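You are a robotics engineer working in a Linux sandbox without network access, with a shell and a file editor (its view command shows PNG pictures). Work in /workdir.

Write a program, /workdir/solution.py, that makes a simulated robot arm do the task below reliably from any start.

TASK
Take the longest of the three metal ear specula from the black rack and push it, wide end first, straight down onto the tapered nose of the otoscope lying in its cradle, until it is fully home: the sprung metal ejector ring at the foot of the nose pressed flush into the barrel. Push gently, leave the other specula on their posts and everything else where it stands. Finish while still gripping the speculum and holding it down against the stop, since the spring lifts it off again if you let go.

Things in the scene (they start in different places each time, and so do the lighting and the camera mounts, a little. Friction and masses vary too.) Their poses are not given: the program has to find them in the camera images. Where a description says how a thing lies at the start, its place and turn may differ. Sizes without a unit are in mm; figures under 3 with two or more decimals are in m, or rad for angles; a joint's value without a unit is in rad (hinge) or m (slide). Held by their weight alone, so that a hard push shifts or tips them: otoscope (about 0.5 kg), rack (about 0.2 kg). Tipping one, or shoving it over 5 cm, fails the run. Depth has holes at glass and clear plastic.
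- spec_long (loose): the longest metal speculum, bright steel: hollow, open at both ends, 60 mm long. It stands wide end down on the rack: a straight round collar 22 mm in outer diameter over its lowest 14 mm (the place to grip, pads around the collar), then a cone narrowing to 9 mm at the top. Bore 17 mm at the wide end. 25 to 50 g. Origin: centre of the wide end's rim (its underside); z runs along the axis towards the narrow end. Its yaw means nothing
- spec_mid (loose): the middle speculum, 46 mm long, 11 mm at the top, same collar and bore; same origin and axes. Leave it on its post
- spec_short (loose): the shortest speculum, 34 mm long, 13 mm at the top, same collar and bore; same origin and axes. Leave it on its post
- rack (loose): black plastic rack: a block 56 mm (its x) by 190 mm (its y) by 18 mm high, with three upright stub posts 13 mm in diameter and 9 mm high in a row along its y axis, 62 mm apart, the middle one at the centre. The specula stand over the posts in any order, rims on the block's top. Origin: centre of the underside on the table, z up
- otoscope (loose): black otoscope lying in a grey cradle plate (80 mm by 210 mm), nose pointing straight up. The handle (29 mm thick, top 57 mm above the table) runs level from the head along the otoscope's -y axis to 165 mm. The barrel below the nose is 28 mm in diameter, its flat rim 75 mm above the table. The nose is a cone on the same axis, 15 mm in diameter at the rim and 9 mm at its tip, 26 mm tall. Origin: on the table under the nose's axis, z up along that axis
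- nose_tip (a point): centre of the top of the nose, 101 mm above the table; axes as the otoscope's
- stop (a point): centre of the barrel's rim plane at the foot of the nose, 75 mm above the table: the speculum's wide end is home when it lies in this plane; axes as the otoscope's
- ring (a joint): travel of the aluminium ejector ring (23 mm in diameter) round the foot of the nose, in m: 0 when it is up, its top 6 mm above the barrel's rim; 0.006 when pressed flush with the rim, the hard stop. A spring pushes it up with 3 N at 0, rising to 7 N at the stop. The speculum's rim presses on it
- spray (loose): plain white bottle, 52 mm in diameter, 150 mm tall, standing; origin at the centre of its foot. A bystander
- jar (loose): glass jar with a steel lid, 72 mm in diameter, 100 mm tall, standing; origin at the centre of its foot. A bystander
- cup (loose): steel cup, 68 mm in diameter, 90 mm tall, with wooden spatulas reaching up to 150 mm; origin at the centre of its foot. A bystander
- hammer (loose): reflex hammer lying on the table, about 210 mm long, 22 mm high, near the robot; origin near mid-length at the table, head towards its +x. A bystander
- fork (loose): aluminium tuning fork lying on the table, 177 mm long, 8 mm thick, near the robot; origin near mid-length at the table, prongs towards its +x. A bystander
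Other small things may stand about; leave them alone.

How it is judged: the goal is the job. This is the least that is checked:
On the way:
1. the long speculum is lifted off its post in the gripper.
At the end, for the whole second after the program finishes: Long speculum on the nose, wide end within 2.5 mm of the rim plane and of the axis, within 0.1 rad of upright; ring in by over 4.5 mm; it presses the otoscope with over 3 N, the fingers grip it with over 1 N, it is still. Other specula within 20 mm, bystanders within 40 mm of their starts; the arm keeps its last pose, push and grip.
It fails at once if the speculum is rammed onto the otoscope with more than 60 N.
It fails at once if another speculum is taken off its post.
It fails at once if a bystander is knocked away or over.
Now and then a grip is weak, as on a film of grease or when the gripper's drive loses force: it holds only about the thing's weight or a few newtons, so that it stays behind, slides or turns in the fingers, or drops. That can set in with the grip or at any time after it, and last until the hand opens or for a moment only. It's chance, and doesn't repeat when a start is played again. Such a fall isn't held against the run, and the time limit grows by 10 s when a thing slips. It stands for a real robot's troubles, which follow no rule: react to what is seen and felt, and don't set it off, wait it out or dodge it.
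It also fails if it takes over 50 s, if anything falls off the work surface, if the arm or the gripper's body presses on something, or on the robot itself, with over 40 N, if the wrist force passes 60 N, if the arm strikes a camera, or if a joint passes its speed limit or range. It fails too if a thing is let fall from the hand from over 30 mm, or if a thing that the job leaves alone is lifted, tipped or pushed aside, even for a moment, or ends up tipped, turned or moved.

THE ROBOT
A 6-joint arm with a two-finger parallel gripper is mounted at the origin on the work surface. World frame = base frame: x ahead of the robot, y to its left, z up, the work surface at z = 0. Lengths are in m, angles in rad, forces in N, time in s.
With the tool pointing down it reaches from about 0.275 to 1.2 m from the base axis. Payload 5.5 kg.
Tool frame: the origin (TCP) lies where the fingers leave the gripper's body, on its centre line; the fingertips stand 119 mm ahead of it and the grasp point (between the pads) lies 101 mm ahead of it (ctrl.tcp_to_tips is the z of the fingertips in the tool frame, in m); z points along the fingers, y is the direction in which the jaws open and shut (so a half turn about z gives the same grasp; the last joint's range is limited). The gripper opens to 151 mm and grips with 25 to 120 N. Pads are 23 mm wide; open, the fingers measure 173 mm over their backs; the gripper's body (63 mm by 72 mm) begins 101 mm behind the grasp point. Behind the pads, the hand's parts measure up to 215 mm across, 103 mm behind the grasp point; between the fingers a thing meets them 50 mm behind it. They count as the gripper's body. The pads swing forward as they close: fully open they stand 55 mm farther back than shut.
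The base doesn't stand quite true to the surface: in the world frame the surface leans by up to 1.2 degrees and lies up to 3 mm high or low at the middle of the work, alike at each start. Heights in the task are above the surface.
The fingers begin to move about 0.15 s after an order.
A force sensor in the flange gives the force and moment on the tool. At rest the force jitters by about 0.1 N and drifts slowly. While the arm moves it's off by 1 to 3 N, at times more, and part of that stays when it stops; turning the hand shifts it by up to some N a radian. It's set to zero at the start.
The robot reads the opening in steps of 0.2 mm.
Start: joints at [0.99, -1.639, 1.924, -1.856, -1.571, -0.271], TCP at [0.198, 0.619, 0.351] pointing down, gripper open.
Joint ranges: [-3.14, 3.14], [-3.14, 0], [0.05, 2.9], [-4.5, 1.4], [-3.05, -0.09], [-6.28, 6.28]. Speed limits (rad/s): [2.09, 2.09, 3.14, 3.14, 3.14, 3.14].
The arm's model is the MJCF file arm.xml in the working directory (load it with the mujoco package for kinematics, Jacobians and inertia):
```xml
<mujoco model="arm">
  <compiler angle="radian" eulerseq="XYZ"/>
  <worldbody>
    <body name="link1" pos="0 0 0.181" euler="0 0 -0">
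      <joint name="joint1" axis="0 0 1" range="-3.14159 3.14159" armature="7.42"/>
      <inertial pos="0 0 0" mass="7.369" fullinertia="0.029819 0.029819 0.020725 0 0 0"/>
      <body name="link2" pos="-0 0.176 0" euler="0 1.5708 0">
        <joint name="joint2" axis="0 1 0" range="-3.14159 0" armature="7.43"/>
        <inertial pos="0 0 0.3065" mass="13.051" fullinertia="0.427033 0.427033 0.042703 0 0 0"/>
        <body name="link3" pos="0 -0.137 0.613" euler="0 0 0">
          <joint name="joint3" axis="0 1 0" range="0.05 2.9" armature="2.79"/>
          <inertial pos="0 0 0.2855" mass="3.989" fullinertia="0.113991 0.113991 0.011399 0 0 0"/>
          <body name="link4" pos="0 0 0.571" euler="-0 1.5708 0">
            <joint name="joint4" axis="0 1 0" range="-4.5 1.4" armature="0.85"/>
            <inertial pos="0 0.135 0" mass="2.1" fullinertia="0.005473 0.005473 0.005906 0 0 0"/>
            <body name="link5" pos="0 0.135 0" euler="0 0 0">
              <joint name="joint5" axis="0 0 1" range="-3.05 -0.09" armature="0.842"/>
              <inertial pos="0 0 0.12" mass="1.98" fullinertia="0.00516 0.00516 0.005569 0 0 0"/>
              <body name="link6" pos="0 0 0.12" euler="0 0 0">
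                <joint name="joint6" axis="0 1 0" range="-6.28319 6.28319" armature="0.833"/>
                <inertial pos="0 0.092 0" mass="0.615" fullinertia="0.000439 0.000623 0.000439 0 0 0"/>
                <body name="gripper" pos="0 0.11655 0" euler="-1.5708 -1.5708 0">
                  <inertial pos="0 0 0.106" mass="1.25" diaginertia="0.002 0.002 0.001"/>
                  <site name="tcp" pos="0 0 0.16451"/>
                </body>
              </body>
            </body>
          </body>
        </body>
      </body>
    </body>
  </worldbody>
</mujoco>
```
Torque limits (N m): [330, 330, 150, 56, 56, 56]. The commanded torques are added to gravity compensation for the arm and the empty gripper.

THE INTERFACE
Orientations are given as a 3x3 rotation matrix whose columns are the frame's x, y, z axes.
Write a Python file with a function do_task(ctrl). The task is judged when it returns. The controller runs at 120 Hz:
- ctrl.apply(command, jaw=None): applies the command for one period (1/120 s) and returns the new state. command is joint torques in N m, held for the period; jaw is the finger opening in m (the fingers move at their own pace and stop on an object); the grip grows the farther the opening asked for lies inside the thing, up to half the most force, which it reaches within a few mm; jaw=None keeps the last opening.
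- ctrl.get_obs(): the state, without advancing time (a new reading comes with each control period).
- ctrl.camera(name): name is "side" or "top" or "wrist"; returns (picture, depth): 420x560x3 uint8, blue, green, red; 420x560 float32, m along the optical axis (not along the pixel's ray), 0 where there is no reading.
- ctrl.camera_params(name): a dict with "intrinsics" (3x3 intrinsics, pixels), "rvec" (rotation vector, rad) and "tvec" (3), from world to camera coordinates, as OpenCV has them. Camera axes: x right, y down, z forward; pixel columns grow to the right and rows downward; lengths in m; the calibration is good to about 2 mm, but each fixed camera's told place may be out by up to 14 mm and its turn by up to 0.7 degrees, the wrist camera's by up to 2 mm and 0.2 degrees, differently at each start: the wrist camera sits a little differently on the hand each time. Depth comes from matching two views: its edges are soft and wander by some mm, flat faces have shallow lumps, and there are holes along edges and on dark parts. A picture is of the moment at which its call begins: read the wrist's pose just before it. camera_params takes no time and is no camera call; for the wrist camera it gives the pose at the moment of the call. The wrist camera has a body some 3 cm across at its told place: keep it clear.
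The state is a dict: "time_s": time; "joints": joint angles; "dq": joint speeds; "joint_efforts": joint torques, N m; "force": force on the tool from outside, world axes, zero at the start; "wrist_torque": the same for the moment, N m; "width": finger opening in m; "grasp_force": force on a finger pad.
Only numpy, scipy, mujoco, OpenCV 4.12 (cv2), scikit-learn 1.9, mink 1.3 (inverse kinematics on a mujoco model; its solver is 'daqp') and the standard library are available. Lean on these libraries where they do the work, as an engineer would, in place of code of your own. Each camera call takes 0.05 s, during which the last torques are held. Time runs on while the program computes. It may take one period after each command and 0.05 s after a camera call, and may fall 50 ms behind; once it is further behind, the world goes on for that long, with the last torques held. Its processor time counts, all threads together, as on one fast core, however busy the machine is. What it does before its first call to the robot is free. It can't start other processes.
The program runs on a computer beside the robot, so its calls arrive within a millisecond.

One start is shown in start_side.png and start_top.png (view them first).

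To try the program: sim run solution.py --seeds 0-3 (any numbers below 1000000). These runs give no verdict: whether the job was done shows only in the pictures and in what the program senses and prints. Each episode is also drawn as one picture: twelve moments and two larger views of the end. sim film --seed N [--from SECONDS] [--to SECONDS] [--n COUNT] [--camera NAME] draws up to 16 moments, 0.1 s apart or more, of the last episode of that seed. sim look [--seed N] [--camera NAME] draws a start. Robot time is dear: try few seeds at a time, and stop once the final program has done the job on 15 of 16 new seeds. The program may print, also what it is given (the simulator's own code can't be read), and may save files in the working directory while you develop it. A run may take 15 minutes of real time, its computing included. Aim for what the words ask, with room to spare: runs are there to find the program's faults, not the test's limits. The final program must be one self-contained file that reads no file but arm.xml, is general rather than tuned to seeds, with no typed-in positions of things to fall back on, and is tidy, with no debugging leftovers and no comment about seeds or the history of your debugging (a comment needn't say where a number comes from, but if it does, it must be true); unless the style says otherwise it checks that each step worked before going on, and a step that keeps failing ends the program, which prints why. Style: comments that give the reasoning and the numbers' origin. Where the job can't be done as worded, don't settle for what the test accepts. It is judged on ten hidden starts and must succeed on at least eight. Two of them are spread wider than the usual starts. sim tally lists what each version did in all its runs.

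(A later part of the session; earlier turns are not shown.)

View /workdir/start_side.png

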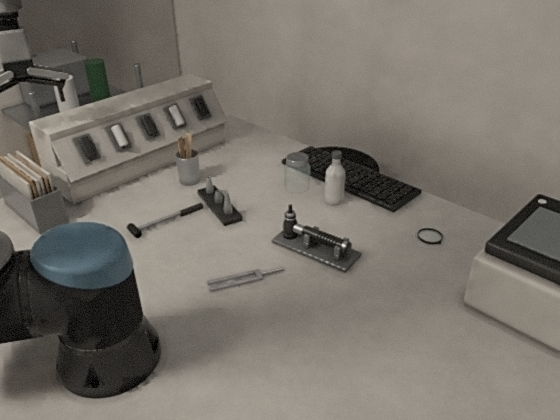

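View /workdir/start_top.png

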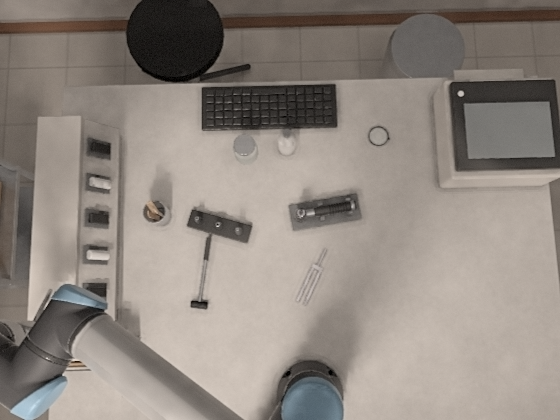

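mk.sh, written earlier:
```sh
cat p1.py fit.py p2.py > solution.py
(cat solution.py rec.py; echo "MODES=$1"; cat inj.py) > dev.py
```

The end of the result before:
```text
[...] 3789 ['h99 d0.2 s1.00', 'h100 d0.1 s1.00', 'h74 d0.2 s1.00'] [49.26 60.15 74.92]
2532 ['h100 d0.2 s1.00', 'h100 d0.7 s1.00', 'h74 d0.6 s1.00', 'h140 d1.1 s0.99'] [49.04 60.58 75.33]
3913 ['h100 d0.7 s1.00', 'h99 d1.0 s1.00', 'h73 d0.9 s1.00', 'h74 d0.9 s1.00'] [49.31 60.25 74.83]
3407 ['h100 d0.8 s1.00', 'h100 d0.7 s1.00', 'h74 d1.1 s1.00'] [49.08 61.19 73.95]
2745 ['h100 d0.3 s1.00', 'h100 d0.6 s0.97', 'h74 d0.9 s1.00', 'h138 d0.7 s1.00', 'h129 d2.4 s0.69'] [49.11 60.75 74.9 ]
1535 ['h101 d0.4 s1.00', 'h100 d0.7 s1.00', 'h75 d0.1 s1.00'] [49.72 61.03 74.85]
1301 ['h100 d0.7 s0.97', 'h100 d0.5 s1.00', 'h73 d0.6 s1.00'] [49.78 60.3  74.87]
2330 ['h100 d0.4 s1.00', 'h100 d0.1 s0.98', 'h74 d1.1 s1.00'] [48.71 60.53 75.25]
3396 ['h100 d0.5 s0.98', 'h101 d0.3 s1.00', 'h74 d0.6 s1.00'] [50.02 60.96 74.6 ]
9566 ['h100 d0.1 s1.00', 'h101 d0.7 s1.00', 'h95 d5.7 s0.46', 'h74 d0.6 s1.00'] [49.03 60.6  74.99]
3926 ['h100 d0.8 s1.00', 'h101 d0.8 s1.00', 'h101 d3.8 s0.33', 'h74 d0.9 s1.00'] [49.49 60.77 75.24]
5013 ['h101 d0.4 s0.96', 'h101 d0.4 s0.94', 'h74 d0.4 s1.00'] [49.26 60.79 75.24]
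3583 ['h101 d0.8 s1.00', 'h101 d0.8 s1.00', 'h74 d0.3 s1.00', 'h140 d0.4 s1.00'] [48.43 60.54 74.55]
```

```bash
cd /workdir; cp p2.py p2_dbg.py; sed -i "/print('   /d" p2.py; sh mk.sh "[]"; awk 'length>100{print FILENAME": "FNR}' solution.py; sed -n '/^class Job/,$p' solution.py
```

```bash
cd /workdir; sleep 2; sim run solution.py --seeds 100-107 | grep -v drawn
```

```text
class Job:
    """The speculum's pose is always (rim, axis): the wide end's centre, and the way to the top."""

    def __init__(self, ctrl):
        self.ctrl = ctrl
        self.arm = Arm(ctrl)
        self.scenery = Scenery()
        self.table = self.nose = self.post = self.left_at = None
        self.touched_table = False
        p, R = self.arm.pose()
        params = ctrl.camera_params("wrist")
        self.camera = R.T @ (-rot(np.ravel(params["rvec"])).T @ np.ravel(params["tvec"]) - p)
        self.camera_error = np.zeros(3)   # both in the tool frame
        # The present grip: the speculum's pose in the tool frame, how it looked and felt at
        # first, and whether it has stayed so.
        self.held = self.first_look = self.first_feel = None
        self.firm = False
        self.opening = JAW_OPEN

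    def note(self, text):
        print(f"{self.arm.obs['time_s']:5.1f} s: {text}")

    # ------------------------------------------------------------ looking

    def picture(self, name="wrist"):
        self.arm.hold(0.1)
        self.arm.coast()
        view = View(self.ctrl.camera_params(name), *self.ctrl.camera(name))
        if name == "wrist":
            view.centre += self.arm.pose()[1] @ self.camera_error
        self.arm.obs = self.ctrl.get_obs()
        return view

    def down(self, yaw):
        return frame(-self.table.up, heading(yaw))

    def yaw(self):
        """The present heading of the tool's x axis, read off the jaws, which stay level."""
        jaws = self.arm.pose()[1][:, 1]
        return np.arctan2(jaws[0], -jaws[1])

    def hover(self, point, R, extra=0.0, **how):
        height = SAFE_HEIGHT + self.ctrl.tcp_to_tips + extra
        return self.arm.move(self.table.at(point, height), R, **how)

    def measure(self, point, edges, yaw):
        """Centre of a bright ring, seen from straight above so that its height hardly matters.

        The range is close to that of the calibration on the ejector ring, so that one camera
        correction serves all. Returns None if no such ring is there.
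        """
        R = self.down(yaw)
        for shift in (0, 0.02, -0.02):   # another angle of view moves any glare
            view = self.look_from(point - R @ (self.camera + [0, shift, 0]), R,
                                  max(0, self.table.height(point) - RING_HEIGHT))
            # Depth finds the peak roughly but surely; the picture's edges then make it exact.
            peak = self.peak(view.points(HAND_RANGE), point)
            if (point - peak) @ self.table.up > 0.012:
                return None
            guess = self.table.at(peak, self.table.height(point))
            centre, seen = find_circles(view, guess, self.table.up, edges)
            if seen > 0.7 and np.linalg.norm(centre - guess) < 0.003:
                return centre
        return None

    def locate(self, what, points, shape, centre, span, cell, yaws):
        origin, yaw, misfit = match_shape(points, self.table, shape, centre, span, cell, yaws)
        if misfit > 0.5:
            raise Failure(f"cannot find {what} (misfit {misfit:.2f})")
        return origin, yaw

    def map_view(self, view):
        points = view.points(HAND_RANGE)
        self.scenery.add_fine(points, self.table.height(points))
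        return points

    def survey(self):
        """Find the table, the nose's axis and the long speculum's post."""
        self.arm.jaw = JAW_OPEN
        overview = self.picture("top").points()
        overview = overview[np.all(np.abs(overview - WORK_CENTRE) < WORK_SPAN, axis=1)]
        self.table = Table(overview[::9])
        overview_heights = self.table.height(overview)
        everywhere = (WORK_CENTRE, WORK_SPAN, 0.005)
        rack, rack_yaw = self.locate("the rack", overview, rack_shape, *everywhere,
                                     np.radians(np.arange(-90, 90, 10)))
        rough_nose, nose_yaw = self.locate("the otoscope", overview, otoscope_shape, *everywhere,
                                           np.radians(np.arange(-180, 180, 10)))

        self.hover(rough_nose, self.down(0))
        view = self.picture()
        self.table = Table(view.points(HAND_RANGE, 4))
        nose, _ = self.locate("the otoscope", self.map_view(view), otoscope_shape, rough_nose,
                              0.24, 0.003, nose_yaw + np.radians(np.arange(-10, 11, 5)))

        # The camera's mounting error turns with the hand and the ring does not, so two
        # measurements about a quarter turn apart give both.
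        yaws = (-0.8, 0.8)
        first, second = (self.measure(self.table.at(nose, RING_HEIGHT), RING_EDGES, yaw)
                         for yaw in yaws)
        if first is None or second is None:
            raise Failure("cannot make out the ejector ring")
        A, B = (self.down(yaw)[:, :2] for yaw in yaws)
        self.camera_error[:2] = np.linalg.lstsq(A - B, second - first, rcond=None)[0]
        if np.linalg.norm(self.camera_error) > 0.006:   # 2 mm and 0.2 degrees make under 5 mm
            raise Failure("the two measurements of the ejector ring disagree")
        self.nose = self.table.at(first + A @ self.camera_error[:2], 0)
        offset = self.nose - rough_nose
        self.scenery.add_rough(overview + offset, overview_heights)

        # With the jaws along the row of posts, the fingers hide none of the specula.
        self.hover(rack + offset, self.down(rack_yaw))
        points = self.map_view(self.picture())
        rack, rack_yaw = self.locate("the rack", points, rack_shape, rack + offset, 0.16, 0.003,
                                     rack_yaw + np.radians(np.arange(-12, 13, 3)))
        posts = [rack + i * POST_PITCH * heading(rack_yaw + np.pi / 2) for i in (-1, 0, 1)]
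        tops = [self.table.height(self.peak(points, post)) for post in posts]
        _, second_top, first_top = sorted(tops)
        if first_top - second_top < (LENGTH - MID_LENGTH) / 2:
            raise Failure(f"cannot tell which speculum is longest (tops at {np.round(tops, 3)})")
        self.post = posts[np.argmax(tops)]
        self.scenery.cap(self.post, 0.022, RACK_TOP)   # the speculum itself is not scenery

    def peak(self, points, place):
        """The top of what stands near a place; depth blur takes about 4 mm off a speculum."""
        points = np.vstack([self.table.at(place, 0),
                            points[np.linalg.norm(points[:, :2] - place[:2], axis=1) < 0.016]])
        heights = self.table.height(points)
        top = np.percentile(heights, 98)
        return self.table.at(points[heights > top - 0.012].mean(axis=0), top)

    def standing(self, place, support):
        """Pose of the speculum if it stands near `place` on a support of this height, or None."""
        top = self.measure(self.table.at(place, support + LENGTH), TOP_EDGES,
                           np.clip(self.yaw(), -1.6, 1.6))
        return None if top is None else (self.table.at(top, support), self.table.up)

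    def spot(self, view):
        """Pose of the speculum among the things that are new in this view, or None."""
        table = self.table
        points = view.points(HAND_RANGE)
        points = points[np.all(np.abs(points - WORK_CENTRE) < WORK_SPAN, axis=1)
                        & (np.hypot(*points[:, :2].T) > 0.2)]   # nearer than that is the robot
        heights = table.height(points)
        new = (heights < 0.16) & (self.scenery.rise(points, heights) > 0.005)
        cells = self.scenery.cells(points[new])
        mask = np.zeros(self.scenery.fine.shape, bool)
        mask[cells] = True
        labels = ndimage.label(mask, np.ones((3, 3)))[0][cells]
        for label in np.argsort(-np.bincount(labels))[:4]:
            blob = points[new][labels == label]
            # Even end on it shows 380 mm^2; half of that allows for holes in the depth.
            area = np.sum(((blob - view.centre) @ view.R[2] / view.K[0, 0]) ** 2)
            if area < 190e-6 or not 0.6 < np.linalg.norm(np.ptp(blob, axis=0)) / LENGTH < 1.7:
                continue
            middle, top = blob.mean(axis=0), np.percentile(table.height(blob), 98)
            way = np.linalg.svd(blob[:, :2] - middle[:2], full_matrices=False)[2][0]
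            level = table.at(middle, top - COLLAR_RADIUS)
            starts = [(level - 0.4 * LENGTH * axis, axis) for axis in np.outer([1, -1], [*way, 0])]
            starts.append((table.at(middle, top - LENGTH), table.up))
            fits = [fit_speculum(view, blob, rim, axis, np.eye(3), frame(axis, np.ones(3)).T[:2])
                    for rim, axis in starts]
            rim, axis, misfit = min(fits, key=lambda fit: fit[2])
            self.arm.hold(0.05)
            self.arm.coast()
            lowest = min(table.height(rim), table.height(rim + LENGTH * axis))
            if misfit < 0.0014 and -0.005 < lowest < NOSE_HEIGHT + 0.005:
                rest = speculum_distance(points, rim, axis) > 0.008
                rest &= ~np.isin(np.arange(len(points)), np.flatnonzero(new)[labels == label])
                self.scenery.add_fine(points[rest], heights[rest])
                return rim, axis
        return None

    def look_from(self, place, R, extra=0.0):
        place = place * max(1, MIN_RADIUS / np.hypot(*place[:2]))
        self.hover(place, R, extra)
        return self.picture()

    def search(self, near):
        """Look for the speculum round the place where it left the hand; returns its pose."""
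        R = self.down(np.clip(self.yaw(), -1.6, 1.6))
        around = [near + 0.16 * heading(angle) for angle in np.radians([180, 90, 0, -90])]
        for place in [near] + around:
            pose = self.spot(self.look_from(place, R, 0.05))   # higher, for a wider view
            if pose:
                break
        else:
            raise Failure("the speculum is nowhere to be seen")

        # Look again from straight above, until it has stopped rolling.
        for _ in range(12):
            before = pose[0] + pose[1] * LENGTH / 2
            again = self.spot(self.look_from(before - R @ self.camera, R))
            pose = again or pose
            if again and np.linalg.norm(pose[0] + pose[1] * LENGTH / 2 - before) < 0.003:
                break
        else:
            raise Failure("the fallen speculum cannot be pinned down")

        rim, axis = pose
        if axis @ self.table.up > np.cos(0.15):
            for support in (0, RACK_TOP, RING_HEIGHT):
                if abs(self.table.height(rim) - support) < 0.006:
                    return self.standing(rim + axis * LENGTH, support) or pose
        return pose

    def find_again(self):
        """The speculum's pose after a failed attempt. Mostly it is on the post or the nose."""
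        near = self.left_at
        for place, support in ((self.post, RACK_TOP), (self.nose, RING_HEIGHT)):
            if np.linalg.norm((near - place)[:2]) < 0.01:
                return self.standing(place, support) or self.search(near)
        return self.search(near)

    # ------------------------------------------------------------ gripping

    def choose_pose(self, poses, obstacles):
        """The best of some (cost, p, R, opening) that the hand can come straight down to.

        Turning the hand far adds to the cost, and so does passing close to anything.
        """
        up, now = self.table.up, self.arm.pose()[1]
        ranked = [(cost + 0.3 * np.linalg.norm(rotvec(R @ now.T)), p, R, opening)
                  for cost, p, R, opening in poses
                  if np.hypot(*(p - WRIST_LENGTH * R[:, 2])[:2]) > MIN_RADIUS]
        least, best = np.inf, None
        for cost, p, R, opening in sorted(ranked, key=lambda pose: pose[0]):
            if cost > least:
                break
            gaps = [clearance(obstacles, p + lift * up, R, opening) for lift in (0, 0.04, 0.08)]
            fingers, body = np.min(gaps, axis=0)
            cost += 200 * max(0, 0.008 - fingers) + 100 * max(0, 0.03 - body)
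            if fingers > 0.001 and body > 0.005 and cost < least and self.arm.can_reach(p, R):
                least, best = cost, (p, R, opening)
        if best is None:
            raise Failure("there is no room for the hand")
        return best

    def obstacles(self, rim, axis):
        """The scenery round the speculum, less the support under it if it stands upright."""
        points = self.scenery.obstacles(self.table, rim, 0.35)
        if axis @ self.table.up > 0.8:
            points = points[(self.table.height(points) > self.table.height(rim) + 0.005)
                            & (np.linalg.norm(points[:, :2] - rim[:2], axis=1) > 0.022)]
        return points

    def grasp_pose(self, rim, axis):
        """Fingertips on the axis, TIP_GAP behind the rim, and the jaws level.

        A standing speculum is taken from above. For a lying one the hand leans over its narrow
        end, so that it leans about as much the other way once the speculum is upright. Where
        that is cramped, it is gripped farther along, or from above to be laid down elsewhere.
        """
        up, reach = self.table.up, self.arm.reach(2 * COLLAR_RADIUS)
        tilt = np.arccos(np.clip(axis @ up, -1, 1))
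        poses = []
        if tilt < 0.1:
            for yaw in np.radians(np.arange(-90, 91, 15)):
                R = frame(-axis, heading(yaw))
                poses.append((0, rim + (TIP_GAP + reach) * axis, R, JAW_OPEN))
            return self.choose_pose(poses, self.obstacles(rim, axis))

        across = unit(np.cross(up, axis))
        for lean, side, along in product(np.radians(np.arange(0, 61, 10)), (1, -1),
                                         (TIP_GAP, 0.012, 0.022, 0.032)):
            R = frame(-rot(lean * across) @ up, side * np.cross(across, up))
            tips = rim + along * axis
            corner = self.table.height(tips) - PAD_WIDTH / 2 * np.sin(lean)
            # Beside a lying speculum the pads' corners go down to 2.5 mm over its support.
            wanted = self.table.height(rim) - COLLAR_RADIUS + 0.0025 if tilt > 1.2 else corner
            cost = 2 * abs(lean - tilt / 2) + 60 * (along - TIP_GAP) + 6 * (tilt - lean > MAX_SLANT)
            p = tips - reach * R[:, 2] + (max(wanted, 0.002) - corner) * up
            poses.append((cost, p, R, 2 * speculum_radius(along - 0.006) + 0.008))
        return self.choose_pose(poses, self.obstacles(rim, axis))

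    def feel_down(self, distance, speed, force=2.0):
        """Sink on the spring until something pushes back; returns whether it did.

        The spring gives way to steady side forces, so that a taper centres the hand instead
        of shoving the otoscope.
        """
        arm, up = self.arm, self.table.up
        felt = np.zeros(3)
        for _ in range(round(distance / speed / DT)):
            felt += 0.3 * (arm.force() - felt)
            if felt @ up > force:
                return True
            side = felt - (felt @ up) * up
            excess = max(0, 1 - 0.8 / (np.linalg.norm(side) + 1e-9))   # noise stays under 0.8 N
< truncated lines 290-297 >
...     """
        arm, up = self.arm, self.table.up
        expected = self.table.at(p, RACK_TOP + arm.reach(JAW_OPEN))
        arm.move(expected + 0.005 * up, R, speed=0.3)
        arm.soften()
        touched = self.feel_down(0.012, 0.007)
        error = (arm.pose()[0] - expected) @ up
        if not touched or error > 0.0045:
            raise Failure("the rack's top is not where the camera saw it")
        self.table.plane[2] += error
        self.touched_table = True
        return error

    def grip(self, rim, axis):
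        """Close the fingers on the collar; returns whether they hold it."""
        arm, up = self.arm, self.table.up
        p, R, self.opening = self.grasp_pose(rim, axis)
        arm.jaw = self.opening
        self.hover(p, R, max(0, self.table.height(rim) - RING_HEIGHT))
        if not self.touched_table:
            error = self.touch_rack(p, R)
            p, rim = p + error * up, rim + error * up
        else:
            arm.move(p + 0.02 * up, R, speed=0.3)
            arm.zero_force()
            if not arm.move(p, R, speed=0.05, stop=lambda: np.linalg.norm(arm.force()) > 6):
                self.note("the fingers met something on the way down")
                return False

        for _ in range(3):
            arm.move(p, R)
            # The pads swing forward as they squeeze: do it slowly, and let the arm give way.
            arm.jaw = min(self.opening, 2 * COLLAR_RADIUS + 0.003)
            arm.soften()
            for arm.jaw in np.linspace(arm.jaw, 0.014, 30):
                arm.comply()
            arm.set_jaw(JAW_GRIP)
            if self.empty():
                self.note("the fingers have closed on nothing")
                return False
            # Closing has pulled the speculum into the middle plane between the pads.
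            tcp, tool = arm.pose()
            self.held = (tool.T @ (rim - tcp) * [1, 0, 1], unit(tool.T @ axis * [1, 0, 1]))
            self.first_look = self.look_in_hand()
            if self.first_look:
                # The depth fit is biased by up to 4 mm, so it overrules only a gross difference.
                shift, turn = np.linalg.norm(np.subtract(self.first_look, self.held), axis=1)
                if shift > 0.007 or turn > 0.12:
                    self.held = self.first_look
            self.first_feel = (arm.obs["width"], arm.obs["grasp_force"])
            self.firm = arm.obs["grasp_force"] > 40   # a sound grip reads about 60 N
            if self.firm:
                return True
            self.note("the grip is weak; gripping again")
            arm.set_jaw(self.opening)
        return False

    def in_hand(self):
        """The held speculum's pose in the world."""
        p, R = self.arm.pose()
        return p + R @ self.held[0], R @ self.held[1]

    def rim_height(self):
        return self.table.height(self.in_hand()[0])

    def empty(self):
        return self.arm.obs["width"] < JAW_GRIP + 0.002

    def grip_changed(self):
        width, force = self.first_feel
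        return (abs(self.arm.obs["width"] - width) > 0.001
                or self.arm.obs["grasp_force"] < force / 2)

    def look_in_hand(self):
        """The speculum's pose in the tool frame as the depth shows it, or None."""
        view = self.picture()
        p, R = self.arm.pose()
        points = view.points()
        # Keep the slice between the pads, less whatever the speculum may be lying on.
        x, y, z = ((points - p) @ R).T
        ahead = 0.115 + 0.015 * np.sin(self.slant())
        gap = min(0.005, self.arm.obs["width"] / 4)
        points = points[(np.abs(x) < 0.065) & (np.abs(y) < gap) & (z > 0.045) & (z < ahead)]
        ground = np.minimum(self.scenery.heights()[self.scenery.cells(points)], RACK_TOP)
        points = points[self.table.height(points) > ground + 0.004]
        if len(points) < 60:
            return None
        rim, axis = self.in_hand()
        fits = []
        for slide, turn in [(0, 0), (0.02, 0), (0.005, 0.7), (0.005, -0.7)]:
            fits.append(fit_speculum(view, points, rim - slide * axis, rot(turn * R[:, 1]) @ axis,
                                     R.T[[0, 2]], R.T[[1]]))
            if fits[-1][2] < 0.0012:
                break
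        rim, axis, misfit = min(fits, key=lambda fit: fit[2])
        return (R.T @ (rim - p), R.T @ axis) if misfit < 0.003 else None

    def still_held(self):
        """Check the grip by eye and by feel, and follow the speculum if it has shifted."""
        look = None if self.empty() else self.look_in_hand()
        if self.empty():
            self.note("the speculum has left the fingers")
            return False
        if self.grip_changed():
            self.note("the grip has changed")
            self.first_feel = (self.arm.obs["width"], self.arm.obs["grasp_force"])
            self.firm = False
        if look and self.first_look:
            # Only changes count, since the fit has a steady bias. It repeats to about 1 mm and
            # 0.03 rad; along a slanted speculum, less well.
            shift, turn = np.subtract(look, self.first_look)
            slack = 1 + self.slant()
            if np.linalg.norm(shift) > 0.0018 * slack or np.linalg.norm(turn) > 0.06 * slack:
                self.note(f"the speculum has slipped by {np.linalg.norm(shift) * 1000:.0f} mm"
                          f" and {np.linalg.norm(turn):.2f} rad")
                self.held = (self.held[0] + shift, unit(self.held[1] + turn))
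                self.first_look, self.firm = look, False
        return True

    def let_go(self):
        p, R = self.arm.pose()
        self.left_at = p + self.ctrl.tcp_to_tips * R[:, 2]
        self.arm.set_jaw(self.opening)
        self.hover(p, R, max(0, self.table.height(self.left_at) - RING_HEIGHT), speed=0.4)

    def lower(self, distance):
        """Lower the held speculum until it rests on something."""
        self.arm.soften()
        self.feel_down(distance, 0.018)

    # ------------------------------------------------------------ carrying and pushing

    def move_held(self, rim, R, **how):
        """Bring the held speculum's rim to a point; returns False if it is lost on the way.

        Accelerations stay near a tenth of gravity, so as to add little to the grip's load.
        """
        for _ in range(6):
            before = self.held
            arrived = self.arm.move(rim - R @ self.held[0], R, acceleration=1.0,
                                    stop=self.grip_changed, **how)
            if not self.still_held():
                return False
            if arrived and self.held is before:
                break
        return True

    def seat_pose(self):
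        """The hand's orientation that holds the speculum upright on the nose."""
        stop, up = self.table.at(self.nose, STOP_HEIGHT), self.table.up
        upright = frame(self.held[1], np.array([0, 1.0, 0])).T
        turns = self.yaw() - np.pi / 2 + np.radians(np.arange(0, 360, 15))
        options = [frame(up, heading(turn)) @ upright for turn in turns]
        poses = [(0, stop - R @ self.held[0], R, JAW_OPEN) for R in options]
        return self.choose_pose(poses, self.obstacles(stop, up))[1]

    def carry_height(self, R):
        """The lowest rim height at which the hand clears everything on the way to the nose."""
        (p0, R0), start = self.arm.pose(), self.in_hand()[0]
        points = self.scenery.obstacles(self.table, (start + self.nose) / 2, 0.45)
        points = points[(self.table.height(points) > 0.07)
                        & (np.linalg.norm(points[:, :2] - self.nose[:2], axis=1) > 0.025)]
        turn = rotvec(R @ R0.T)
        for height in (CARRY_HEIGHT, 0.14):
            a, b = (self.table.at(point, height) for point in (start, self.nose))
            way = [(a + s * (b - a), rot(s * turn) @ R0) for s in np.linspace(0, 1, 15)]
            if all(min(clearance(points, rim - Rs @ self.held[0], Rs)) > 0.02 for rim, Rs in way):
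                return height
        return SAFE_HEIGHT

    def lift(self):
        """Lift the speculum clear of its support; returns False if it does not come along."""
        start, R = self.in_hand()[0], self.arm.pose()[1]
        # 15 mm frees it from the 9 mm post, and a speculum that slips is still over its place.
        self.arm.move(self.arm.pose()[0] + 0.015 * self.table.up, R, acceleration=0.5,
                      stop=self.grip_changed)
        if not self.still_held():
            return False
        if not self.firm:
            self.lower(max(0, self.rim_height() - self.table.height(start)) + 0.002)
        return self.firm

    def lay_down(self):
        """Put a lying speculum on open table, turned so that the hand can lean over it."""
        up, (rim, axis), R0 = self.table.up, self.in_hand(), self.arm.pose()[1]
        place = self.table.at(self.scenery.open_place(rim), COLLAR_RADIUS + 0.003)
        backs = [unit(up + heading(yaw)) for yaw in np.radians(np.arange(0, 360, 30))]
        poses = [(0, place + self.ctrl.tcp_to_tips * back, frame(-back, side * up), JAW_OPEN)
                 for back in backs for side in (1, -1)]
        leaning, _, _ = self.choose_pose(poses, self.obstacles(place, axis))
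        R = frame(up, leaning - place) @ frame(up, axis).T @ R0
        if (self.move_held(self.table.at(rim, SAFE_HEIGHT + 0.01), R0, speed=0.4)
                and self.move_held(self.table.at(place, SAFE_HEIGHT + 0.01), R)
                and self.move_held(self.table.at(place, COLLAR_RADIUS + 0.006), R, speed=0.4)):
            self.lower(0.012)

    def carry(self):
        """Bring the speculum upright over the nose; returns False if it is lost on the way."""
        R = self.seat_pose()
        # Setting a lying speculum upright swings the whole hand, which needs the free air.
        height = self.carry_height(R) if self.slant() < 0.3 else SAFE_HEIGHT + 0.03
        if not (self.move_held(self.table.at(self.in_hand()[0], height), self.arm.pose()[1],
                               speed=0.3)
                and self.move_held(self.table.at(self.nose, height), R, speed=0.4)):
            return False
        if not self.firm:
            return self.move_held(self.table.at(self.nose, CARRY_HEIGHT), self.seat_pose())
        return True

    def slant(self):
        """Angle between the held speculum and the fingers."""
        return np.arccos(np.clip(-self.held[1][2], -1, 1))

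    def slide_onto_nose(self):
        """Lower the speculum over the nose until it rests; returns False if it is lost."""
        arm = self.arm
        R = arm.fk(arm.q)[1]
        # Only the way across the pads is in doubt, and the bore catches the tip within 4 mm.
        across = unit(np.cross(R[:, 1], self.table.up))
        for offset in (0, 0.004, -0.004):
            above = self.table.at(self.nose, NOSE_HEIGHT + 0.005) + offset * across
            arm.move(above - R @ self.held[0], R, speed=0.2, acceleration=1.0)
            self.lower(NOSE_HEIGHT + 0.009 - RING_HEIGHT)
            # Stopped short: a slide in the fingers looks the same as a miss, so look.
            if self.rim_height() > RING_HEIGHT + 0.002 and not self.still_held():
                return False
            if self.rim_height() < NOSE_HEIGHT - 0.008:
                return True
            self.note("the rim has landed on the nose's tip")
            arm.move(arm.pose()[0] + 0.006 * self.table.up, R)
        raise Failure("the speculum does not go over the nose")

    def push_home(self):
        """Press the ring in against its spring; returns whether the speculum sits on the stop."""
        arm, up = self.arm, self.table.up
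        start = self.rim_height()
        # The ramp ends on the arm's own spring force, which the knock on the stop cannot fool.
        while (arm.pose()[0] - arm.spring[0]) @ up * arm.SOFT[2] < PUSH:
            # Past the stop's height it is the fingers that go on, sliding down the collar.
            if self.rim_height() < STOP_HEIGHT - 0.0015 or self.grip_changed():
                self.note("the fingers slide on the collar")
                return False
            arm.comply(-0.008 * up)
        arm.hold(0.25)
        settled = self.rim_height()
        if not self.still_held():
            return False
        force, height = arm.hold(0.15) @ up, self.rim_height()
        self.note(f"pushing with {force:.1f} N, ring in by {(start - height) * 1000:.1f} mm,"
                  f" rim {(height - STOP_HEIGHT) * 1000:+.1f} mm from the stop's height")
        # The ring is felt only after it has gone in a few tenths, so its travel reads short;
        # a travel that reads long has some sliding in it.
        return (self.firm and not self.grip_changed() and force > PUSH - 4
                and -0.001 < start - height - RING_TRAVEL < 0.0005
                and abs(height - settled) < 0.00015)

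    def ease_off(self):
        """Let the ring come back up under the speculum, so that it is not flung off."""
        arm, up = self.arm, self.table.up
        while (arm.pose()[0] - arm.spring[0]) @ up * arm.SOFT[2] > 1:
            arm.comply(0.02 * up)

    def attempt(self, rim, axis):
        """One go from wherever the speculum is. If it fails, the hand is safe to open."""
        on_nose = (np.linalg.norm((rim - self.nose)[:2]) < 0.006
                   and abs(self.table.height(rim) - RING_HEIGHT) < 0.006)
        if not self.grip(rim, axis):
            return False
        if on_nose:
            # It has 1.7 mm of play there: raise it off the ring and centre it.
            R = self.seat_pose()
            self.arm.move(self.table.at(self.nose, RING_HEIGHT + 0.002) - R @ self.held[0], R)
            self.lower(0.006)
        elif not self.lift():
            return False
        elif self.slant() > MAX_SLANT + 0.02:
            self.lay_down()
            return False
        elif not (self.carry() and self.slide_onto_nose()):
            return False
        # A slanted or shifted grip will do to put it on the nose, but not to push it home.
        on_ring = abs(self.rim_height() - RING_HEIGHT) < 0.002
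        if on_ring and self.firm and self.slant() < 0.05 and self.push_home():
            return True
        self.ease_off()
        return False

    def run(self):
        self.survey()
        pose = self.standing(self.post, RACK_TOP)
        if pose is None:
            raise Failure("cannot make out the long speculum's top")
        for attempts_left in reversed(range(ATTEMPTS)):
            if self.attempt(*pose):
                self.note("the speculum is home")
                self.arm.coast()
                return
            self.let_go()
            if attempts_left:
                self.note("looking for the speculum to grip it afresh")
                pose = self.find_again()
        raise Failure(f"the speculum is not home after {ATTEMPTS} attempts")


def do_task(ctrl):
    job = Job(ctrl)
    try:
        job.run()
    except Failure as failure:
        job.note(f"giving up: {failure}")
```

```text
seed 100: ran (20.51 s, 0.22 s of it while the program computed)
  peaks (forces smoothed over 0.04 s; joint_speed as a share of its limit): {'wrist_N': 18.01, 'joint_speed': 0.74}
  printed:
     19.2 s: pushing with 13.2 N, ring in by 5.7 mm, rim -0.5 mm from the stop's height
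     19.2 s: the speculum is home
seed 101: ran (20.37 s, 0.25 s of it while the program computed)
  peaks (forces smoothed over 0.04 s; joint_speed as a share of its limit): {'wrist_N': 18.03, 'joint_speed': 0.75}
  printed:
     19.1 s: pushing with 13.7 N, ring in by 5.7 mm, rim -0.1 mm from the stop's height
     19.1 s: the speculum is home
seed 102: ran (11.32 s, 0.15 s of it while the program computed)
  peaks (forces smoothed over 0.04 s; joint_speed as a share of its limit): {'wrist_N': 8.53, 'joint_speed': 0.75}
  printed:
     10.0 s: giving up: the rack's top is not where the camera saw it
seed 103: ran (20.37 s, 0.21 s of it while the program computed)
  peaks (forces smoothed over 0.04 s; joint_speed as a share of its limit): {'wrist_N': 17.29, 'joint_speed': 0.74}
  printed:
     19.1 s: pushing with 13.2 N, ring in by 5.6 mm, rim -0.5 mm from the stop's height
     19.1 s: the speculum is home
seed 104: ran (19.71 s, 0.2 s of it while the program computed)
  peaks (forces smoothed over 0.04 s; joint_speed as a share of its limit): {'wrist_N': 17.68, 'joint_speed': 0.75}
  printed:
     18.4 s: pushing with 13.3 N, ring in by 5.5 mm, rim -0.3 mm from the stop's height
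     18.4 s: the speculum is home
seed 105: ran (19.94 s, 0.27 s of it while the program computed)
  peaks (forces smoothed over 0.04 s; joint_speed as a share of its limit): {'wrist_N': 18.04, 'joint_speed': 0.74}
  printed:
     18.6 s: pushing with 13.7 N, ring in by 5.8 mm, rim +0.1 mm from the stop's height
     18.6 s: the speculum is home
seed 106: ran (20.17 s, 0.31 s of it while the program computed)
  peaks (forces smoothed over 0.04 s; joint_speed as a share of its limit): {'wrist_N': 18.35, 'joint_speed': 0.74}
  printed:
     18.9 s: pushing with 13.7 N, ring in by 5.6 mm, rim +0.4 mm from the stop's height
     18.9 s: the speculum is home
seed 107: ran (20.49 s, 0.21 s of it while the program computed)
  peaks (forces smoothed over 0.04 s; joint_speed as a share of its limit): {'wrist_N': 17.47, 'joint_speed': 0.77}
  printed:
     19.2 s: pushing with 13.2 N, ring in by 5.5 mm, rim +0.6 mm from the stop's height
     19.2 s: the speculum is home
8 run
```

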